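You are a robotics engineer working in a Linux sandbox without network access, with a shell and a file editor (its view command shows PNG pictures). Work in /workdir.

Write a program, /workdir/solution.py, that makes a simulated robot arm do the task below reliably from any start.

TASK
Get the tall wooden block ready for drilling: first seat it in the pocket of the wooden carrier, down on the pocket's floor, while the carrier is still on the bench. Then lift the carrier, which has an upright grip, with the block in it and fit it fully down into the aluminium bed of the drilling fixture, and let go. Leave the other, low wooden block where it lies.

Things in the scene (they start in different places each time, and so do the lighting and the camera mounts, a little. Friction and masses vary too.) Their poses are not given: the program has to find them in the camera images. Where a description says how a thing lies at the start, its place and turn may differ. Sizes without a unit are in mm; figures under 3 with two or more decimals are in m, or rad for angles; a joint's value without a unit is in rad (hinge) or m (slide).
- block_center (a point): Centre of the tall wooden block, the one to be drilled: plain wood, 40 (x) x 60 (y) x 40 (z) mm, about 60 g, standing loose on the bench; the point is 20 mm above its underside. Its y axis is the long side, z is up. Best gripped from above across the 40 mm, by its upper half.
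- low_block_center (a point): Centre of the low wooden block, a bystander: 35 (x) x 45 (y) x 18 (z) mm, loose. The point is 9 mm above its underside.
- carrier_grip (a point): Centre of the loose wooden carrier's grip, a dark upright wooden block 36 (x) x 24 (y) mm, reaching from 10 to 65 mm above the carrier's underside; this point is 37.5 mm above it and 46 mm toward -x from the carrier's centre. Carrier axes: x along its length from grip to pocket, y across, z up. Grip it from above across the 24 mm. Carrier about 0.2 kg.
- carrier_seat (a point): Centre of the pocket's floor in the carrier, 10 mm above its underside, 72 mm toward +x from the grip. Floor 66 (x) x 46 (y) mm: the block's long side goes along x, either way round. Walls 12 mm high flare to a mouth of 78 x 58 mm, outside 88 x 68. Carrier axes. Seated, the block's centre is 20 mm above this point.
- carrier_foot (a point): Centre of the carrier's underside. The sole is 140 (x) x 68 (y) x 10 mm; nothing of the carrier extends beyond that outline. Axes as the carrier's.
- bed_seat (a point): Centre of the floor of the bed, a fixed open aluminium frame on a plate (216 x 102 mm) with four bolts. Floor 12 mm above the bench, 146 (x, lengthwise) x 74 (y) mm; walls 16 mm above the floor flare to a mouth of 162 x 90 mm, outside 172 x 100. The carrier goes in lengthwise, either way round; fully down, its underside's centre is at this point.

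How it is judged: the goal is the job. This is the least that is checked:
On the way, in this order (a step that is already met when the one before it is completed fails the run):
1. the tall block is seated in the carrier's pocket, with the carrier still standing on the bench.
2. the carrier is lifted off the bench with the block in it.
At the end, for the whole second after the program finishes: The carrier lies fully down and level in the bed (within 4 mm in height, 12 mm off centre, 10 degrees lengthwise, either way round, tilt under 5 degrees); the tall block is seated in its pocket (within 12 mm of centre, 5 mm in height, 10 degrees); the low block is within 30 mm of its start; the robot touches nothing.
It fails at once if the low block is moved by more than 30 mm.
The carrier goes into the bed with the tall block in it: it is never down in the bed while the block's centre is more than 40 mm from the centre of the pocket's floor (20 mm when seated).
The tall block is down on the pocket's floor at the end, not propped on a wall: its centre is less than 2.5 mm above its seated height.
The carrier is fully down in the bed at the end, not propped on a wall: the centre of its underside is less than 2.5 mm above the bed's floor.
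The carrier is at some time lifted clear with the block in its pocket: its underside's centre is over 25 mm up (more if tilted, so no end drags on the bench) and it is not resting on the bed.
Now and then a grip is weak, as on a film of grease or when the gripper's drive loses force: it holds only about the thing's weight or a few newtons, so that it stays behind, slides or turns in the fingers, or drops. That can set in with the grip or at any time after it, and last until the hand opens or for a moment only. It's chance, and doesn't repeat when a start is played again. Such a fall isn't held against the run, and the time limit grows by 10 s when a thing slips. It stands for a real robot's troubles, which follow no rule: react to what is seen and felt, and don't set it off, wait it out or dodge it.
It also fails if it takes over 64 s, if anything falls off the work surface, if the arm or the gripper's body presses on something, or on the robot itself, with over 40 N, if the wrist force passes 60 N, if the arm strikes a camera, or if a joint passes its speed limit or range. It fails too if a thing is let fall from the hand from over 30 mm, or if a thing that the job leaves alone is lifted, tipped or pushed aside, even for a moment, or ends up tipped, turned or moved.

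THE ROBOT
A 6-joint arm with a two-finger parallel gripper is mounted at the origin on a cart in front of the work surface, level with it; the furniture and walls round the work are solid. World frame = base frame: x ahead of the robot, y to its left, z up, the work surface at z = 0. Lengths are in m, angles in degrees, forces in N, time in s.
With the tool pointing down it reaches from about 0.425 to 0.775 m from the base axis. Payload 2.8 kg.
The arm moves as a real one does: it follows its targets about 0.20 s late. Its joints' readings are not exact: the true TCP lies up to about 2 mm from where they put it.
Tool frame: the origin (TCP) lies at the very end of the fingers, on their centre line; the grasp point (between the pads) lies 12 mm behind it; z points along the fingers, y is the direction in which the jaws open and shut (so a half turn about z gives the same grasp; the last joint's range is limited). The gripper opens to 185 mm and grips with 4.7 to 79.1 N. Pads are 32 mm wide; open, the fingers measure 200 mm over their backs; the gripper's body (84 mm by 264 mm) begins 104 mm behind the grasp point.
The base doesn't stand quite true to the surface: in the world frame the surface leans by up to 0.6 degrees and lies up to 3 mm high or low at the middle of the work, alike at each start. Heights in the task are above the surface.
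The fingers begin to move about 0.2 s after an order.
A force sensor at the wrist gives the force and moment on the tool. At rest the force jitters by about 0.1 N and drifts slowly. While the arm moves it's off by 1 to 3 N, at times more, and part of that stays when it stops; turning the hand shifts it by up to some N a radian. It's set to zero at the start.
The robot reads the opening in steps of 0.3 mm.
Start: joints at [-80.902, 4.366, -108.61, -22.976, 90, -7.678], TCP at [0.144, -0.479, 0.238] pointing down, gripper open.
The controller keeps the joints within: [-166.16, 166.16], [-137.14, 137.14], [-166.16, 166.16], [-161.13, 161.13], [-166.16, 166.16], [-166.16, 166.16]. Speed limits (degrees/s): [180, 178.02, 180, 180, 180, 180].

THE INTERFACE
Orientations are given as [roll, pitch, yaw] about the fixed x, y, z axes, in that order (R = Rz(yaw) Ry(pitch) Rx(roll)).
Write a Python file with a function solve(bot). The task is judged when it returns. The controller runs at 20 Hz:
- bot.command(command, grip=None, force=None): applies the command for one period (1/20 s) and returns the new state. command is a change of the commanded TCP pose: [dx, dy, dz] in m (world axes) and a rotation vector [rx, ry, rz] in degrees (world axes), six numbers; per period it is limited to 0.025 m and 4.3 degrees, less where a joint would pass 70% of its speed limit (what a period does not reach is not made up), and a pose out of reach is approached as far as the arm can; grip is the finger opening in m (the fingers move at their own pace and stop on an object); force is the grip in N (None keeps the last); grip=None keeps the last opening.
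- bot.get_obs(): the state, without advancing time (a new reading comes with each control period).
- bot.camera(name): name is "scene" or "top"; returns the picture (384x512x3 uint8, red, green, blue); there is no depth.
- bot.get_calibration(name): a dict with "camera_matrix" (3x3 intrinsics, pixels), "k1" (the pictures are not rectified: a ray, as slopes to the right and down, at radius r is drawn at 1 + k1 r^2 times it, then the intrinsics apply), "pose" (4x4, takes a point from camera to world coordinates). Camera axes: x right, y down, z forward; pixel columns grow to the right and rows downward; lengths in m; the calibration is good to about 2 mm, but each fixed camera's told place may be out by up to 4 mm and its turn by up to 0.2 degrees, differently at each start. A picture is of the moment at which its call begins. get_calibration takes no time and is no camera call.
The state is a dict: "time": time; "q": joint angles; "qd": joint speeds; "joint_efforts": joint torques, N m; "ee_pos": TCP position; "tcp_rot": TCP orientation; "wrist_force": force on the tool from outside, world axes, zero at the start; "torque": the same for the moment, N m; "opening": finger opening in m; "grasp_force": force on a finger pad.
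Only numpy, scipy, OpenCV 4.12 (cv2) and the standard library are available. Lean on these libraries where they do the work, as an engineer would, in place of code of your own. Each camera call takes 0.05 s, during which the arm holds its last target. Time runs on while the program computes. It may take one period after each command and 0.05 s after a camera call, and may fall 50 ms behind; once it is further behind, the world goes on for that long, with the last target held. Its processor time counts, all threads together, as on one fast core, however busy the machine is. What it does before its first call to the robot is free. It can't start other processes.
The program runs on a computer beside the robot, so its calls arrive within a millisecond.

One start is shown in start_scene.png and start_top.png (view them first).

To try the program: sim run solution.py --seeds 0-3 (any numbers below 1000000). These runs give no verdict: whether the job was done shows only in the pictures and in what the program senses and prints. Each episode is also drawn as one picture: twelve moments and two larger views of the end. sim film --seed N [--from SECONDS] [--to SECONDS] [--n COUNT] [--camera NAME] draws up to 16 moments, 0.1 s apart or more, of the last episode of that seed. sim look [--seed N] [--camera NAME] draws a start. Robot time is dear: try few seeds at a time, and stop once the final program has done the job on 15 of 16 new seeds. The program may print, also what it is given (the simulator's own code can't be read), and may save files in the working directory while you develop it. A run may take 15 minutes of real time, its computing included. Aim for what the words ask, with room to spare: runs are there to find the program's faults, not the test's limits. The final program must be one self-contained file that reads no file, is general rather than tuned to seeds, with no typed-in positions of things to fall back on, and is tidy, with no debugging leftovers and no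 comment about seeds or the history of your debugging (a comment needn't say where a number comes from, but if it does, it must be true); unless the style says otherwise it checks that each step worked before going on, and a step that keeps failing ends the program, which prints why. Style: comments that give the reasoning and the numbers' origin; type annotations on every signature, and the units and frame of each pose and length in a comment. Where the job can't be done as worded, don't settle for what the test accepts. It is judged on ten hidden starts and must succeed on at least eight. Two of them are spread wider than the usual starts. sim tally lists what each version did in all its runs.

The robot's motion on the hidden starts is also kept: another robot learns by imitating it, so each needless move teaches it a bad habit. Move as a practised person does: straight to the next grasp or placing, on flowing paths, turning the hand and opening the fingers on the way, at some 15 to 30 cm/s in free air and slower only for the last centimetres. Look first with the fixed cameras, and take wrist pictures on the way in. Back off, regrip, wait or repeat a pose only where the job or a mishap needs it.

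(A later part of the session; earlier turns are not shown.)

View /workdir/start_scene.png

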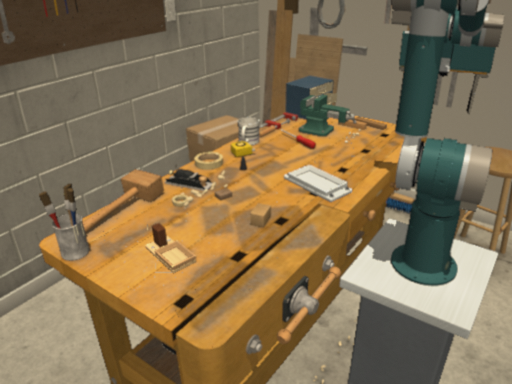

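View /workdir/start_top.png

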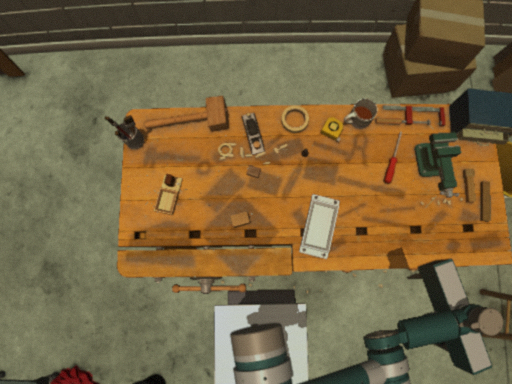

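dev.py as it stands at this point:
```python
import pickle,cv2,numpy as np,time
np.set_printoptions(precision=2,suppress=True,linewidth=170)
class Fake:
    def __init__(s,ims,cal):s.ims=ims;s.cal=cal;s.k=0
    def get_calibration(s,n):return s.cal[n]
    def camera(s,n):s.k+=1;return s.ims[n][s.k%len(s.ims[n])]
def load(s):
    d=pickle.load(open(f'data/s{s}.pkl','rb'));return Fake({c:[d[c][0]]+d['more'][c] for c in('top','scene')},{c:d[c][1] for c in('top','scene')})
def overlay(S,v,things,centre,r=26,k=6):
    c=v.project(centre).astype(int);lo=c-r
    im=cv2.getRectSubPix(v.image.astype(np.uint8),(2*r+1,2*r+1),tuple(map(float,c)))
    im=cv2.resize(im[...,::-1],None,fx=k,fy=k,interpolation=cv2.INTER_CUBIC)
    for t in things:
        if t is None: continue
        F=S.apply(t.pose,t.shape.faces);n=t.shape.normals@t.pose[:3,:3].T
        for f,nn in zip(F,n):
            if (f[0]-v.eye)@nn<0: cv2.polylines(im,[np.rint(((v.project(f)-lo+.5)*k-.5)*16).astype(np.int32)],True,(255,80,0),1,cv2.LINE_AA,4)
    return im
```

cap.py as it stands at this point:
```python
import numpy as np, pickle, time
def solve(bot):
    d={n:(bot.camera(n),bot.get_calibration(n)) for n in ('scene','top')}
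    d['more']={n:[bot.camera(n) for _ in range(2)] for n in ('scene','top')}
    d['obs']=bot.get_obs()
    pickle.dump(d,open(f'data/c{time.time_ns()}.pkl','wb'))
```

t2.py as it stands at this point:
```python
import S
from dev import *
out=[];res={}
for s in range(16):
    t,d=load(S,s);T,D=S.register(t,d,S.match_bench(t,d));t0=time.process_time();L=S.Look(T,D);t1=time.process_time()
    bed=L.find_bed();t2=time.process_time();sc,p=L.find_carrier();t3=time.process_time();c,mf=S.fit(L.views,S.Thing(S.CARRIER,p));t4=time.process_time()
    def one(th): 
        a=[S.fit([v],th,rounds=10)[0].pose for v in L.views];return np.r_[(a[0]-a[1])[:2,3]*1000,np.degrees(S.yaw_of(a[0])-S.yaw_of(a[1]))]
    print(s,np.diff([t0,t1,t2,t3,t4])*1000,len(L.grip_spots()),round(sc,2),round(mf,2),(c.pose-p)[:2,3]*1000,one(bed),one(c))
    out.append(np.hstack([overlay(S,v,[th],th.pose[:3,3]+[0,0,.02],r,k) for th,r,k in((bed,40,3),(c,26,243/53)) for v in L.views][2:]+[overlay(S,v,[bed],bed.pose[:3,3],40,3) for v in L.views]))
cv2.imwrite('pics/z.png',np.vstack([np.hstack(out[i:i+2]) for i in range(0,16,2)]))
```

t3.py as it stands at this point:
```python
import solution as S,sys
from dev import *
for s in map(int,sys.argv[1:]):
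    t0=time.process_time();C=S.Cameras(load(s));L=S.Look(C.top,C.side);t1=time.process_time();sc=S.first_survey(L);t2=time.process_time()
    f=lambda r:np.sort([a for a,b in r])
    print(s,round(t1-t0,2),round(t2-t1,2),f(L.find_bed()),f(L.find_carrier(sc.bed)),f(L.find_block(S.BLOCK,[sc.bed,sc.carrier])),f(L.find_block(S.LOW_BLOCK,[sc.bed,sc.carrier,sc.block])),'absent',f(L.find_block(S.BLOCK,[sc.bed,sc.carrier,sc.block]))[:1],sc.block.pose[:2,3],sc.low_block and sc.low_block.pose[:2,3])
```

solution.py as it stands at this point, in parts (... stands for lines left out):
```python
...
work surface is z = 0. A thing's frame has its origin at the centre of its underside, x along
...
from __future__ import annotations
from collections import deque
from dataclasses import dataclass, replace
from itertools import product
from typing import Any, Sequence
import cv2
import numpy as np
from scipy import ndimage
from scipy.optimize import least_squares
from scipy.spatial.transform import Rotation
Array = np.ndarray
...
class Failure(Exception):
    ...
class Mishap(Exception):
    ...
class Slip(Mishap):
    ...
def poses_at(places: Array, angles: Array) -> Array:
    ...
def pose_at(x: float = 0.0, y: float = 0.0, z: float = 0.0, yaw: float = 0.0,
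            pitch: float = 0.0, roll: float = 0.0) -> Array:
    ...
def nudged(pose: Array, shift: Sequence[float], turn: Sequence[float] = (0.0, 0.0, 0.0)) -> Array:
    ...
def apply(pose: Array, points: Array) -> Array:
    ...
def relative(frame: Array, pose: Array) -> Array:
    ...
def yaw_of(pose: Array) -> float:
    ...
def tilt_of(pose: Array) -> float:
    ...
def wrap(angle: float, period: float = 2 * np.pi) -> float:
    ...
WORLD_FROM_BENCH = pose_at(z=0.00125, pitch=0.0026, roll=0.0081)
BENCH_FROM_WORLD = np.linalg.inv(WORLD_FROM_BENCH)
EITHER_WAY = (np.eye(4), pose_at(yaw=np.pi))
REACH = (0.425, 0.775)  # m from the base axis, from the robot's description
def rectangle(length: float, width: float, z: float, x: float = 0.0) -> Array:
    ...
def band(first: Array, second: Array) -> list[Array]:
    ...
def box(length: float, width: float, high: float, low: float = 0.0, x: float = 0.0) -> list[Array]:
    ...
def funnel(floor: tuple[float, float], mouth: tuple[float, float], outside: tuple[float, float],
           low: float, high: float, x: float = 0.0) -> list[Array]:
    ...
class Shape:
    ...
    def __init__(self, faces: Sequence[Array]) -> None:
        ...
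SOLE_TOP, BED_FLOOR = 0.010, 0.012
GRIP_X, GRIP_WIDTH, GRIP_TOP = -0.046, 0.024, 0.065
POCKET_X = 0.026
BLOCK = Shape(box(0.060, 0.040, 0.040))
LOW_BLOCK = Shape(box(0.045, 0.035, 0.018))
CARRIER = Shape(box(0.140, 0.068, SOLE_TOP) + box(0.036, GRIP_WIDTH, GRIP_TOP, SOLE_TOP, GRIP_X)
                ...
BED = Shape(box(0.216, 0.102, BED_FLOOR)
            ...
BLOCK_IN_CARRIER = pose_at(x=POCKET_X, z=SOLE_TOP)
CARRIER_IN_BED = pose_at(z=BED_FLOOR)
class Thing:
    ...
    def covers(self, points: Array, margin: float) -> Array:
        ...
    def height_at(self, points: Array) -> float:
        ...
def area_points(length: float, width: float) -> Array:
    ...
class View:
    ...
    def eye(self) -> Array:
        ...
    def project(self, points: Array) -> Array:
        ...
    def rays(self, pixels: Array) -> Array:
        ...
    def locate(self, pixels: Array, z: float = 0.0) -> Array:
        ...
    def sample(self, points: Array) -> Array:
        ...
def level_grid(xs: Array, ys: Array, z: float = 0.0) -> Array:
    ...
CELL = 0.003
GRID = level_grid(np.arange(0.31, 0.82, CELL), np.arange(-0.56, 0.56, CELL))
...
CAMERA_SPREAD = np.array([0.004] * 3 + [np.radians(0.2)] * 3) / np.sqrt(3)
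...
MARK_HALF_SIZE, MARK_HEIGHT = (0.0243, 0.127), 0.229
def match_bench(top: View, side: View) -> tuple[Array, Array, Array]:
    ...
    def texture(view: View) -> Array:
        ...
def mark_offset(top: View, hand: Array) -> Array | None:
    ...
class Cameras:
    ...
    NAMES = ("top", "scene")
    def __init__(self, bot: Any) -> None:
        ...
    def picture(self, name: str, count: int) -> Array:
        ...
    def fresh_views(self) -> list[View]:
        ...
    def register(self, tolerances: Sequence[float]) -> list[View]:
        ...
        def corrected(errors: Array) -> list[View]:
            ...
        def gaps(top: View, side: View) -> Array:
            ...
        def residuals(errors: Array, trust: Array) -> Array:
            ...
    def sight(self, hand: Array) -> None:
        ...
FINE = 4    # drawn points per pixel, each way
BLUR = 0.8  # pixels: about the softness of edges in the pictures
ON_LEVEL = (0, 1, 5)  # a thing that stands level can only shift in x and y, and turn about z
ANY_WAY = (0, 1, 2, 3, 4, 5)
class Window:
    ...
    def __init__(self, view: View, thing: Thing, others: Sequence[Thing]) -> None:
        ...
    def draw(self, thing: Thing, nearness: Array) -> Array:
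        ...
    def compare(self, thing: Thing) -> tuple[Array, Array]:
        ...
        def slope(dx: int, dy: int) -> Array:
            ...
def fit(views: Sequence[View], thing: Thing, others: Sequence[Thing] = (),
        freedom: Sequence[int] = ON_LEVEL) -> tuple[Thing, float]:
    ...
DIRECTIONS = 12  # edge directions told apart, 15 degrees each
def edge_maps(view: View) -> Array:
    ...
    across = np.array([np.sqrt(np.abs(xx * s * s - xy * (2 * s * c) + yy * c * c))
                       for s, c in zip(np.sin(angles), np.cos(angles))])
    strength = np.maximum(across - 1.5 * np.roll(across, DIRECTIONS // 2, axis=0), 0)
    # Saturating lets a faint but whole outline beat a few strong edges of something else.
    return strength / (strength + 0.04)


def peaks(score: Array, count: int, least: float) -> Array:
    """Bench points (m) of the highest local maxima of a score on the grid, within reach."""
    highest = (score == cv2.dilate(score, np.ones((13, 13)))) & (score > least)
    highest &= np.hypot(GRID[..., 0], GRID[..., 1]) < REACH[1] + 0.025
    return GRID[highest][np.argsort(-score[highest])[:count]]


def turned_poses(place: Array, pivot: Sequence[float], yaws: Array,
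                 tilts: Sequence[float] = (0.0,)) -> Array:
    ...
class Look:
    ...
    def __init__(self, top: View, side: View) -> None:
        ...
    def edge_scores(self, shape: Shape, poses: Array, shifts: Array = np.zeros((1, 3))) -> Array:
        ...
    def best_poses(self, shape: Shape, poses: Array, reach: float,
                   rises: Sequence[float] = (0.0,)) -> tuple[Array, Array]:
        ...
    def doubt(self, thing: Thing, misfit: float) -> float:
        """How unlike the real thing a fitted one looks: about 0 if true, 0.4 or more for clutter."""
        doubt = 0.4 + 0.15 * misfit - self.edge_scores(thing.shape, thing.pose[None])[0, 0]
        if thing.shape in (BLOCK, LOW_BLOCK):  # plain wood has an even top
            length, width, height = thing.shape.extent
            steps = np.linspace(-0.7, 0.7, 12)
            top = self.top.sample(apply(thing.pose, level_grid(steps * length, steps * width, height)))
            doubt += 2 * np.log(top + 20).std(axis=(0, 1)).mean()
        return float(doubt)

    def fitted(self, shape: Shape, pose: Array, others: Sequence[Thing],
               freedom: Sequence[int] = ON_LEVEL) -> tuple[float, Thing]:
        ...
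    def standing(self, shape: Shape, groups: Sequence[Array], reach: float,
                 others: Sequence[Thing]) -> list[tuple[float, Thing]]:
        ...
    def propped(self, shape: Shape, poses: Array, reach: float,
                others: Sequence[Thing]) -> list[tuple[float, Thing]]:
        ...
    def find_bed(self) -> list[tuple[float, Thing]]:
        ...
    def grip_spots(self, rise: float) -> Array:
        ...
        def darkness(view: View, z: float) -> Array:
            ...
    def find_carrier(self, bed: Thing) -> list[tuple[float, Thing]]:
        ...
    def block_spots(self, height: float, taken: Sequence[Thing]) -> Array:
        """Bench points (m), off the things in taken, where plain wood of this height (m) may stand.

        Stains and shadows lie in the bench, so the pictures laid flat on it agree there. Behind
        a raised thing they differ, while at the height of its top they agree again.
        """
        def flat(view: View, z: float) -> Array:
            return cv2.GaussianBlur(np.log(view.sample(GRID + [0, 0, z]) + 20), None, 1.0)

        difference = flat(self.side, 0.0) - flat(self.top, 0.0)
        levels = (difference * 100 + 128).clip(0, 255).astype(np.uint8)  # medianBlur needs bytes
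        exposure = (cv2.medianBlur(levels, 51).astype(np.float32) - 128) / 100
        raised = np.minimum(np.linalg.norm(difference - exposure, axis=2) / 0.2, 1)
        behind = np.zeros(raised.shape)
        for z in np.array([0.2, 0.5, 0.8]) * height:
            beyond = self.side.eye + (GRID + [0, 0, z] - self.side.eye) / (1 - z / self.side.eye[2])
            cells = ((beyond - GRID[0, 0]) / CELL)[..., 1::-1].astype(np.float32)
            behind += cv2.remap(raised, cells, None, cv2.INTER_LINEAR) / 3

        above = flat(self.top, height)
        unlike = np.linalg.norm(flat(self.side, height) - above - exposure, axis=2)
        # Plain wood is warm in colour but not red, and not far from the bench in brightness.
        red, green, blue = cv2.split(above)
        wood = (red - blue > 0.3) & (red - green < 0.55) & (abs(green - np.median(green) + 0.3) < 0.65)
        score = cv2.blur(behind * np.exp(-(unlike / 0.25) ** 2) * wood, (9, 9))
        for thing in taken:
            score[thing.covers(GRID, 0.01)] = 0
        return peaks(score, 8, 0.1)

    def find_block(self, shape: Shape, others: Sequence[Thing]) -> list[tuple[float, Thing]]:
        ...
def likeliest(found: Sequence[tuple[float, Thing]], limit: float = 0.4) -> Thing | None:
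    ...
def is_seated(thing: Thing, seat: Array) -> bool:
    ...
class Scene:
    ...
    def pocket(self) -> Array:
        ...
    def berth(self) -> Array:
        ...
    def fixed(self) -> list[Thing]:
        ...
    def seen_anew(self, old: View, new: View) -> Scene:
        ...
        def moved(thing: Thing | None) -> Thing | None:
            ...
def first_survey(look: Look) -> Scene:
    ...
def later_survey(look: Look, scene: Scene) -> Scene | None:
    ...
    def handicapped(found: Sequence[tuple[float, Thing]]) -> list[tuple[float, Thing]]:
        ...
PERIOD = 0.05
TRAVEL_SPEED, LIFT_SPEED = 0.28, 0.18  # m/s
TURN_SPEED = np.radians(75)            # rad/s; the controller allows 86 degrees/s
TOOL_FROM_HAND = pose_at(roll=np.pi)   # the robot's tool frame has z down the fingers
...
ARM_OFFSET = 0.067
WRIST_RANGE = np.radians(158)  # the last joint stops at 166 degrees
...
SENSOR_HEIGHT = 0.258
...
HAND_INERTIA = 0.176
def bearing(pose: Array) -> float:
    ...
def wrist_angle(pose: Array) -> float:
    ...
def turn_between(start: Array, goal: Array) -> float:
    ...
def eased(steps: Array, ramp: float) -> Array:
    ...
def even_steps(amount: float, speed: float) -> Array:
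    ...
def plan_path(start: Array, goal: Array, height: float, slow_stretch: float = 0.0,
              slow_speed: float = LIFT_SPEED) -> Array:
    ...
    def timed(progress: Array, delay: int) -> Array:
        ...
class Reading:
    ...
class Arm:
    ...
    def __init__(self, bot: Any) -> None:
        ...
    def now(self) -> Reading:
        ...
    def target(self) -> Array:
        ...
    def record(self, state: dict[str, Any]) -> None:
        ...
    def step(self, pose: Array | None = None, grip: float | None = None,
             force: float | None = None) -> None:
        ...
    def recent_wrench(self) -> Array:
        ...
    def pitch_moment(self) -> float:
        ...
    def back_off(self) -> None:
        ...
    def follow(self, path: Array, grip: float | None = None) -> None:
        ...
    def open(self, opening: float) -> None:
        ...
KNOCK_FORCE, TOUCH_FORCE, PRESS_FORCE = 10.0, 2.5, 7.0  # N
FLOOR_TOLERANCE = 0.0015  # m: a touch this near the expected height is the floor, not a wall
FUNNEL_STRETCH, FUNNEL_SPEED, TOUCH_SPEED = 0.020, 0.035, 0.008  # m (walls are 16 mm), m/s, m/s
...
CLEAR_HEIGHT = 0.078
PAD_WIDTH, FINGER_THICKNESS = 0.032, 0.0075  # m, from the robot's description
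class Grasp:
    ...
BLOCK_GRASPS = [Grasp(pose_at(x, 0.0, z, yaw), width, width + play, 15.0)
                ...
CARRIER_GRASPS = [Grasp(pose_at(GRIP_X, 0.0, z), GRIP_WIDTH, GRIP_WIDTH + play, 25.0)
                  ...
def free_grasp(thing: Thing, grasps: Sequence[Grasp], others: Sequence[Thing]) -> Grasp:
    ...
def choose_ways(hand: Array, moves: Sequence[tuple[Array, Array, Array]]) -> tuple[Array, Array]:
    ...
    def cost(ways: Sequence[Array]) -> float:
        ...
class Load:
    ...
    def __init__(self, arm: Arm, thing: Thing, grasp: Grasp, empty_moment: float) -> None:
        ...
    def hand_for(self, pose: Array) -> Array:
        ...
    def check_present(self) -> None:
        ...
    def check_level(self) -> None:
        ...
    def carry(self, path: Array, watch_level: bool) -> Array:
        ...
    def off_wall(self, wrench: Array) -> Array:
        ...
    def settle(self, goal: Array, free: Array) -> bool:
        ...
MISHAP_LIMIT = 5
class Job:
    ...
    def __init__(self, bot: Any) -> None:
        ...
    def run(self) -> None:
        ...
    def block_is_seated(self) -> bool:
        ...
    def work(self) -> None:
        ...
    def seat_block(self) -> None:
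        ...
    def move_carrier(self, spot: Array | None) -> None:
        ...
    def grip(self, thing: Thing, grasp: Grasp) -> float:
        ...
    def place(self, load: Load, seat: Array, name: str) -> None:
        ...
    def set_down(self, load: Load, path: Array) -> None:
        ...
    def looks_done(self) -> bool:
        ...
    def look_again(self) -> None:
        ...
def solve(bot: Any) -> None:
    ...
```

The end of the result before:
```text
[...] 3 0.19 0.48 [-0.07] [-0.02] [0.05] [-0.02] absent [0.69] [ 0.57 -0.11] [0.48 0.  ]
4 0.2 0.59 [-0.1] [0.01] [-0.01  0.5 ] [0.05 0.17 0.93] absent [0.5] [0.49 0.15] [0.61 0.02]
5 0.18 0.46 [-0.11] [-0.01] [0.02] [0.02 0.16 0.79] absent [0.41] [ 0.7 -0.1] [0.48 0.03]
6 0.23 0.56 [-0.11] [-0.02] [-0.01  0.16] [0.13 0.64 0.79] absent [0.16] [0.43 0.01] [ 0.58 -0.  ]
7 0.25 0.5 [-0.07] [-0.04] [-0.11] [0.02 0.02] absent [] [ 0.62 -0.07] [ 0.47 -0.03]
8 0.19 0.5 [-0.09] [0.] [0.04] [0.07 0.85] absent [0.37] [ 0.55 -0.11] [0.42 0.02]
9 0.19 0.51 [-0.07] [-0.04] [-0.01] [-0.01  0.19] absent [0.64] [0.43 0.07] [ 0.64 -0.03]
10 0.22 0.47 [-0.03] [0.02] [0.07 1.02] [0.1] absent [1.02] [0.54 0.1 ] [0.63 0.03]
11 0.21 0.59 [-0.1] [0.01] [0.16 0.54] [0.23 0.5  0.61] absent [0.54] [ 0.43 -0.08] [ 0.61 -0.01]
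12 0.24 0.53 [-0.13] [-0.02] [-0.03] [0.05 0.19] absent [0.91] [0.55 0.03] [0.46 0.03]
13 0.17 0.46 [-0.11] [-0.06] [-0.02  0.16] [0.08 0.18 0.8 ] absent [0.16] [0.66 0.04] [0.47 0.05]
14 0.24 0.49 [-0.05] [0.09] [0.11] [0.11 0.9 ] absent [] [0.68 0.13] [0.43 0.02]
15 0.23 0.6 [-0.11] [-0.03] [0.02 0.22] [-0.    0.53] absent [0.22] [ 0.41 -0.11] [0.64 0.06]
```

```bash
cd /workdir; cat > t9.py <<'E'
import solution as S,sys
from dev import *
out=[]
for s in (2,6,13,15,0,5,4,9):
    C=S.Cameras(load(s));L=S.Look(C.top,C.side);sc=S.first_survey(L)
    r=sorted(L.find_block(S.BLOCK,[sc.bed,sc.carrier,sc.block]),key=lambda a:a[0])[:1]+sorted(L.find_block(S.LOW_BLOCK,[sc.bed,sc.carrier,sc.block]),key=lambda a:a[0])[:2]
    r=[(0,sc.block)]+r;r+=r[-1:]*(4-len(r))
    print(s,[(round(d,2),t.pose[:2,3],round(S.fit(L.views,t)[1],2),L.edge_scores(t.shape,t.pose[None])[0]) for d,t in r])
    out.append(np.hstack([overlay(S,v,[t],t.pose[:3,3]+[0,0,.02],19,6) for d,t in r for v in L.views]))
cv2.imwrite('pics/z.png',np.vstack(out))
E
python3 t9.py
```

View /workdir/pics/z.png

```text
2 [(0, array([0.54, 0.03]), 1.46, array([0.43])), (0.66, array([0.37, 0.08]), 3.2, array([0.38])), (0.29, array([ 0.61, -0.49]), 1.11, array([0.5])), (0.37, array([ 0.6 , -0.02]), 1.28, array([0.36]))]
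6 [(0, array([0.43, 0.01]), 0.64, array([0.53])), (0.16, array([0.79, 0.02]), 1.26, array([0.54])), (0.13, array([ 0.58, -0.  ]), 0.46, array([0.42])), (0.64, array([ 0.43, -0.02]), 1.57, array([0.14]))]
13 [(0, array([0.66, 0.04]), 0.54, array([0.54])), (0.16, array([0.79, 0.02]), 1.21, array([0.54])), (0.08, array([0.47, 0.05]), 0.49, array([0.47])), (0.18, array([ 0.59, -0.41]), 1.2, array([0.39]))]
15 [(0, array([ 0.41, -0.11]), 0.57, array([0.49])), (0.22, array([0.78, 0.02]), 1.34, array([0.5])), (-0.0, array([0.64, 0.06]), 0.68, array([0.57])), (0.53, array([ 0.62, -0.49]), 1.22, array([0.42]))]
0 [(0, array([ 0.62, -0.06]), 0.73, array([0.54])), (0.39, array([ 0.69, -0.19]), 1.91, array([0.35])), (0.24, array([0.41, 0.03]), 1.08, array([0.42])), (0.78, array([0.71, 0.14]), 3.18, array([0.41]))]
5 [(0, array([ 0.7, -0.1]), 0.9, array([0.55])), (0.41, array([ 0.57, -0.37]), 2.09, array([0.32])), (0.02, array([0.48, 0.03]), 0.58, array([0.56])), (0.16, array([ 0.62, -0.53]), 1.03, array([0.42]))]
4 [(0, array([0.49, 0.15]), 0.55, array([0.52])), (0.5, array([0.37, 0.08]), 2.43, array([0.36])), (0.05, array([0.61, 0.02]), 0.69, array([0.55])), (0.17, array([ 0.61, -0.53]), 0.94, array([0.4]))]
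9 [(0, array([0.43, 0.07]), 0.57, array([0.53])), (0.64, array([ 0.72, -0.05]), 2.75, array([0.3])), (-0.01, array([ 0.64, -0.03]), 0.58, array([0.57])), (0.19, array([ 0.62, -0.53]), 1.1, array([0.41]))]
```

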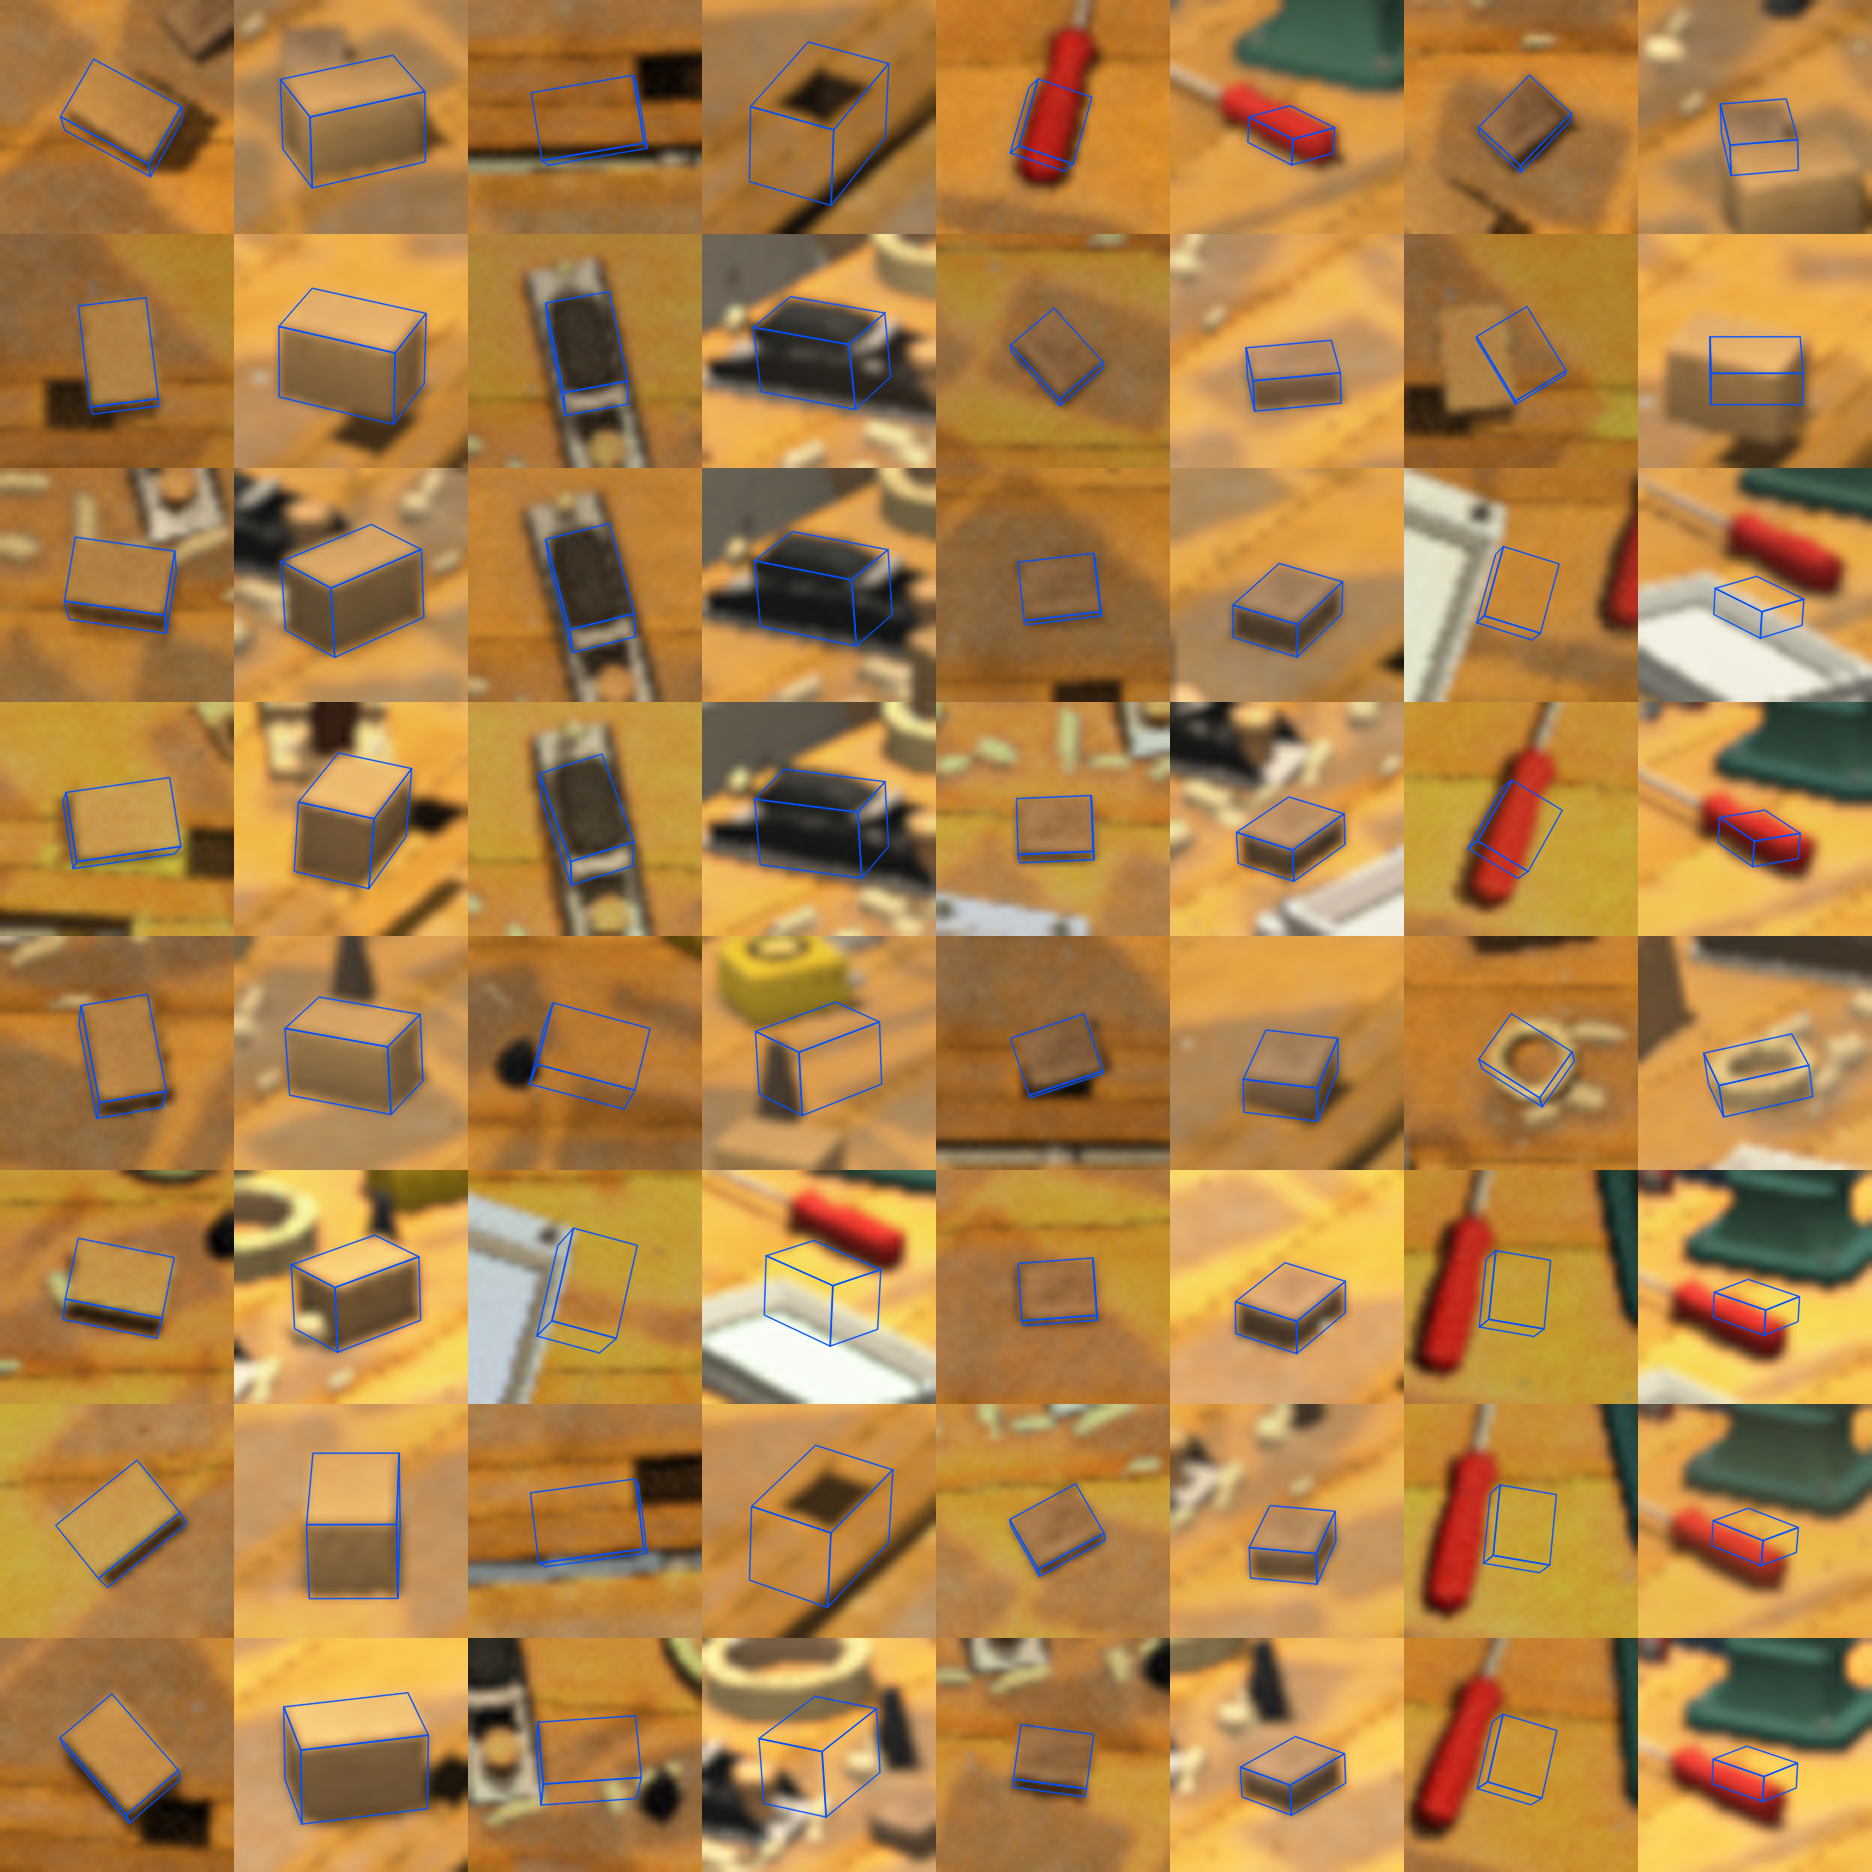

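```bash
cd /workdir; python3 - <<'E'
s=open('solution.py').read()
a=s.index("        if thing.shape in (BLOCK, LOW_BLOCK):");b=s.index("        return float(doubt)")
s=s[:a]+'''        if thing.shape in (BLOCK, LOW_BLOCK):  # plain wood has an even top, and one hue all over
            length, width, height = thing.shape.extent
            steps = np.linspace(-0.7, 0.7, 12)
            top = level_grid(steps * length, steps * width, height)
            inside = np.vstack([top * [1, 1, share] for share in (0.2, 0.5, 0.8)])
            from_top = np.log(self.top.sample(apply(thing.pose, top)) + 20)
            from_side = np.log(self.side.sample(apply(thing.pose, inside)) + 20)
            doubt += 2 * from_top.std(axis=(0, 1)).mean()
            doubt += 0.4 * (2 - is_wood(from_top).mean() - is_wood(from_side).mean())
'''+s[b:]
a=s.index("        # Plain wood is warm in colour");b=s.index("        for thing in taken:")
s=s[:a]+"        score = cv2.blur(behind * np.exp(-(unlike / 0.25) ** 2) * is_wood(above), (9, 9))\n"+s[b:]
s=s.replace('''def peaks(score''','''def is_wood(colours: Array) -> Array:
    """Whether colours (..., 3; log of grey level + 20) are brown, lit or in shade.

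    The limits are wide of the two blocks' colours, and leave out grey, black, red and yellow.
    """
    red, green, blue = np.moveaxis(colours, -1, 0)
    return (red - green > 0.07) & (red - green < 0.5) & (green - blue > 0.1) & (green - blue < 0.75)


def peaks(score''')
open('solution.py','w').write(s)
E
for s in $(seq 16 47); do sim run cap.py --seeds $s >/dev/null; mv data/c*.pkl data/s$s.pkl; done
cat >> t3.py <<'E'
    for th in (sc.block,):
        for v,z in((C.top,.04),(C.side,.015)):
            c=np.log(v.sample(S.apply(th.pose,S.level_grid(np.linspace(-.01,.01,5),np.linspace(-.01,.01,5),z))).mean((0,1))+20);cols.append(-np.diff(c))
    out.append(np.hstack([overlay(S,v,[sc.block,sc.carrier,sc.bed,sc.low_block],sc.block.pose[:3,3]+[0,0,.02],19,6) for v in L.views]))
print(np.min(cols,0),np.max(cols,0))
cv2.imwrite('pics/z.png',np.vstack([np.hstack(out[i:i+4]) for i in range(16,len(out),4)]))
E
sed -i 's/^for s in map/out=[];cols=[]\nfor s in map/' t3.py
OMP_NUM_THREADS=1 python3 t3.py $(seq 0 47)
```

View /workdir/pics/z.png

```text
0 0.24 0.46 [-0.08] [0.05] [0.01] [0.24 0.78] absent [0.4] [ 0.62 -0.06] [0.41 0.03]
1 0.26 0.54 [-0.09] [0.01] [-0.    1.58] [0.03 0.77] absent [1.58] [ 0.46 -0.1 ] [0.59 0.02]
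2 0.23 0.52 [-0.09] [0.06] [0.28 1.57] [0.37 0.63 1.08] absent [1.57] [0.54 0.03] [ 0.6  -0.02]
3 0.24 0.49 [-0.07] [-0.02] [0.05] [-0.02] absent [0.28] [ 0.57 -0.11] [0.48 0.  ]
4 0.23 0.57 [-0.1] [0.01] [-0.01] [0.05] absent [0.79] [0.49 0.15] [0.61 0.02]
5 0.23 0.6 [-0.11] [-0.01] [0.02 1.35] [0.02 0.9 ] absent [1.35] [ 0.7 -0.1] [0.48 0.03]
6 0.25 0.56 [-0.11] [-0.02] [-0.01  0.5 ] [0.13 0.46 0.64] absent [0.5] [0.43 0.01] [ 0.58 -0.  ]
7 0.18 0.49 [-0.07] [-0.04] [-0.11  1.13] [0.02] absent [1.13] [ 0.62 -0.07] [ 0.47 -0.03]
8 0.25 0.53 [-0.09] [0.] [0.04 0.38] [0.07] absent [0.38] [ 0.55 -0.11] [0.42 0.02]
9 0.19 0.52 [-0.07] [-0.04] [-0.01  1.44] [-0.01] absent [1.44] [0.43 0.07] [ 0.64 -0.03]
10 0.25 0.54 [-0.03] [0.02] [0.07 1.02] [0.1  0.81] absent [1.02] [0.54 0.1 ] [0.63 0.03]
11 0.17 0.63 [-0.1] [0.01] [0.16 1.37 1.77] [0.23 0.63 0.81] absent [1.77] [ 0.43 -0.08] [ 0.61 -0.01]
12 0.22 0.47 [-0.13] [-0.02] [-0.03] [0.05] absent [0.78] [0.55 0.03] [0.46 0.03]
13 0.23 0.54 [-0.11] [-0.06] [-0.02  1.09] [0.08 0.93] absent [1.09] [0.66 0.04] [0.47 0.05]
14 0.25 0.56 [-0.05] [0.09] [0.11 1.1 ] [0.11 0.83] absent [1.1] [0.68 0.13] [0.43 0.02]
15 0.25 0.62 [-0.11] [-0.03] [0.02 1.12] [-0.    0.66] absent [1.12] [ 0.41 -0.11] [0.64 0.06]
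16 0.22 0.62 [-0.09] [-0.03] [0.01 0.01 1.5 ] [0.1  0.49 0.95] absent [1.5] [0.55 0.09] [0.43 0.01]
17 0.17 0.61 [-0.08] [0.02] [0.02 0.74 0.94] [0.07 0.48 0.62] absent [0.39] [0.55 0.1 ] [0.47 0.04]
18 0.22 0.52 [-0.05] [0.04] [-0.] [0.16 0.99] absent [0.67] [0.43 0.13] [ 0.65 -0.06]
19 0.19 0.56 [-0.09] [-0.09] [0.04 1.18] [0.02 0.71 0.82] absent [1.18] [0.46 0.07] [0.64 0.04]
20 0.24 0.61 [-0.06] [0.13] [0.03] [0.63] absent [0.62] [ 0.53 -0.02] None
21 0.24 0.71 [-0.13] [-0.05] [-0.01  1.17] [0.09 0.89] absent [1.17] [ 0.6  -0.09] [0.42 0.04]
22 0.25 0.57 [-0.05] [-0.05] [-0.01  1.19] [0.1  0.39 0.76] absent [1.19] [ 0.42 -0.11] [ 0.63 -0.03]
23 0.22 0.56 [-0.05] [0.14] [0.24 0.69 0.72] [0.2  0.53] absent [0.69] [0.53 0.09] [0.63 0.01]
24 0.24 0.46 [-0.1] [-0.09] [-0.04] [0.15 1.09] absent [1.4] [0.59 0.08] [0.41 0.04]
25 0.24 0.6 [0.01] [0.04] [0.09 0.58] [0.14 0.56 0.96] absent [0.58] [0.52 0.07] [ 0.45 -0.04]
26 0.24 0.52 [-0.08] [-0.03] [-0.03  1.22] [0.09 0.5  0.65] absent [1.22] [ 0.44 -0.04] [ 0.54 -0.03]
27 0.27 0.41 [-0.12] [0.01] [-0.01  1.59] [-0.01  0.85] absent [1.59] [0.61 0.09] [0.48 0.02]
28 0.2 0.48 [-0.06] [-0.04] [-0.01] [0.13] absent [0.84] [ 0.59 -0.09] [0.44 0.04]
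29 0.19 0.59 [-0.07] [-0.01] [0.07 1.28] [0.09 0.8  0.8 ] absent [1.28] [0.43 0.03] [0.58 0.  ]
30 0.19 0.46 [-0.1] [0.02] [0.1  1.26] [0.11 0.8 ] absent [1.26] [ 0.55 -0.04] [0.45 0.02]
31 0.17 0.56 [-0.11] [-0.06] [-0.] [0.04] absent [1.38] [0.52 0.04] [ 0.6  -0.03]
32 0.17 0.54 [-0.04] [-0.06] [-0.03] [0.08] absent [1.29] [0.58 0.01] [0.45 0.02]
33 0.24 0.45 [-0.11] [-0.01] [0.08 0.75 1.28] [-0.01] absent [0.56] [ 0.57 -0.01] [ 0.41 -0.07]
34 0.22 0.49 [-0.07] [-0.06] [-0.1   0.78] [0.08 0.08 0.31] absent [0.78] [ 0.64 -0.02] [0.47 0.02]
35 0.23 0.53 [0.01] [0.04] [0.07 1.15] [0.11 0.71 0.74] absent [1.15] [ 0.6  -0.07] [ 0.44 -0.01]
36 0.23 0.61 [-0.1] [-0.03] [-0.04  1.12] [-0.06] absent [0.89] [0.59 0.06] [ 0.49 -0.04]
37 0.2 0.53 [-0.1] [-0.01] [0.11 0.82] [0.09 0.98] absent [] [0.56 0.1 ] [ 0.46 -0.  ]
38 0.2 0.51 [-0.13] [-0.] [0.04 0.62 1.21] [0.02 0.77 0.82] absent [0.62] [ 0.68 -0.08] [ 0.49 -0.01]
39 0.2 0.51 [-0.07] [0.01] [-0.05] [0.09 0.99 1.  ] absent [0.76] [ 0.47 -0.05] [ 0.64 -0.01]
40 0.19 0.52 [-0.09] [-0.04] [0.01 1.22] [0.   0.71 0.89] absent [1.22] [ 0.43 -0.08] [ 0.6  -0.02]
41 0.16 0.38 [-0.11] [-0.06] [-0.02  0.97] [0.12 0.62 0.63] absent [0.97] [0.49 0.1 ] [0.59 0.03]
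42 0.2 0.38 [-0.1] [0.02] [-0.04  1.05] [-0.03] absent [0.78] [0.51 0.05] [0.59 0.  ]
43 0.19 0.46 [-0.08] [0.01] [-0.02  1.15] [0.02] absent [1.15] [0.57 0.05] [ 0.43 -0.01]
44 0.21 0.6 [-0.07] [0.04] [-0.01  1.48] [0.08 0.54 0.84] absent [0.48] [0.5  0.02] [0.62 0.03]
45 0.24 0.65 [-0.06] [0.1] [0.23 0.83 1.13] [0.27 0.51 0.57] absent [0.34] [ 0.6 -0.1] [0.47 0.06]
46 0.17 0.44 [-0.06] [0.01] [0.06 1.17] [0.02] absent [1.17] [0.47 0.11] [0.61 0.07]
47 0.25 0.45 [-0.1] [-0.03] [-0.02] [0.02 0.84] absent [1.05] [ 0.61 -0.03] [0.48 0.01]
[0.19 0.33] [0.33 0.59]
```

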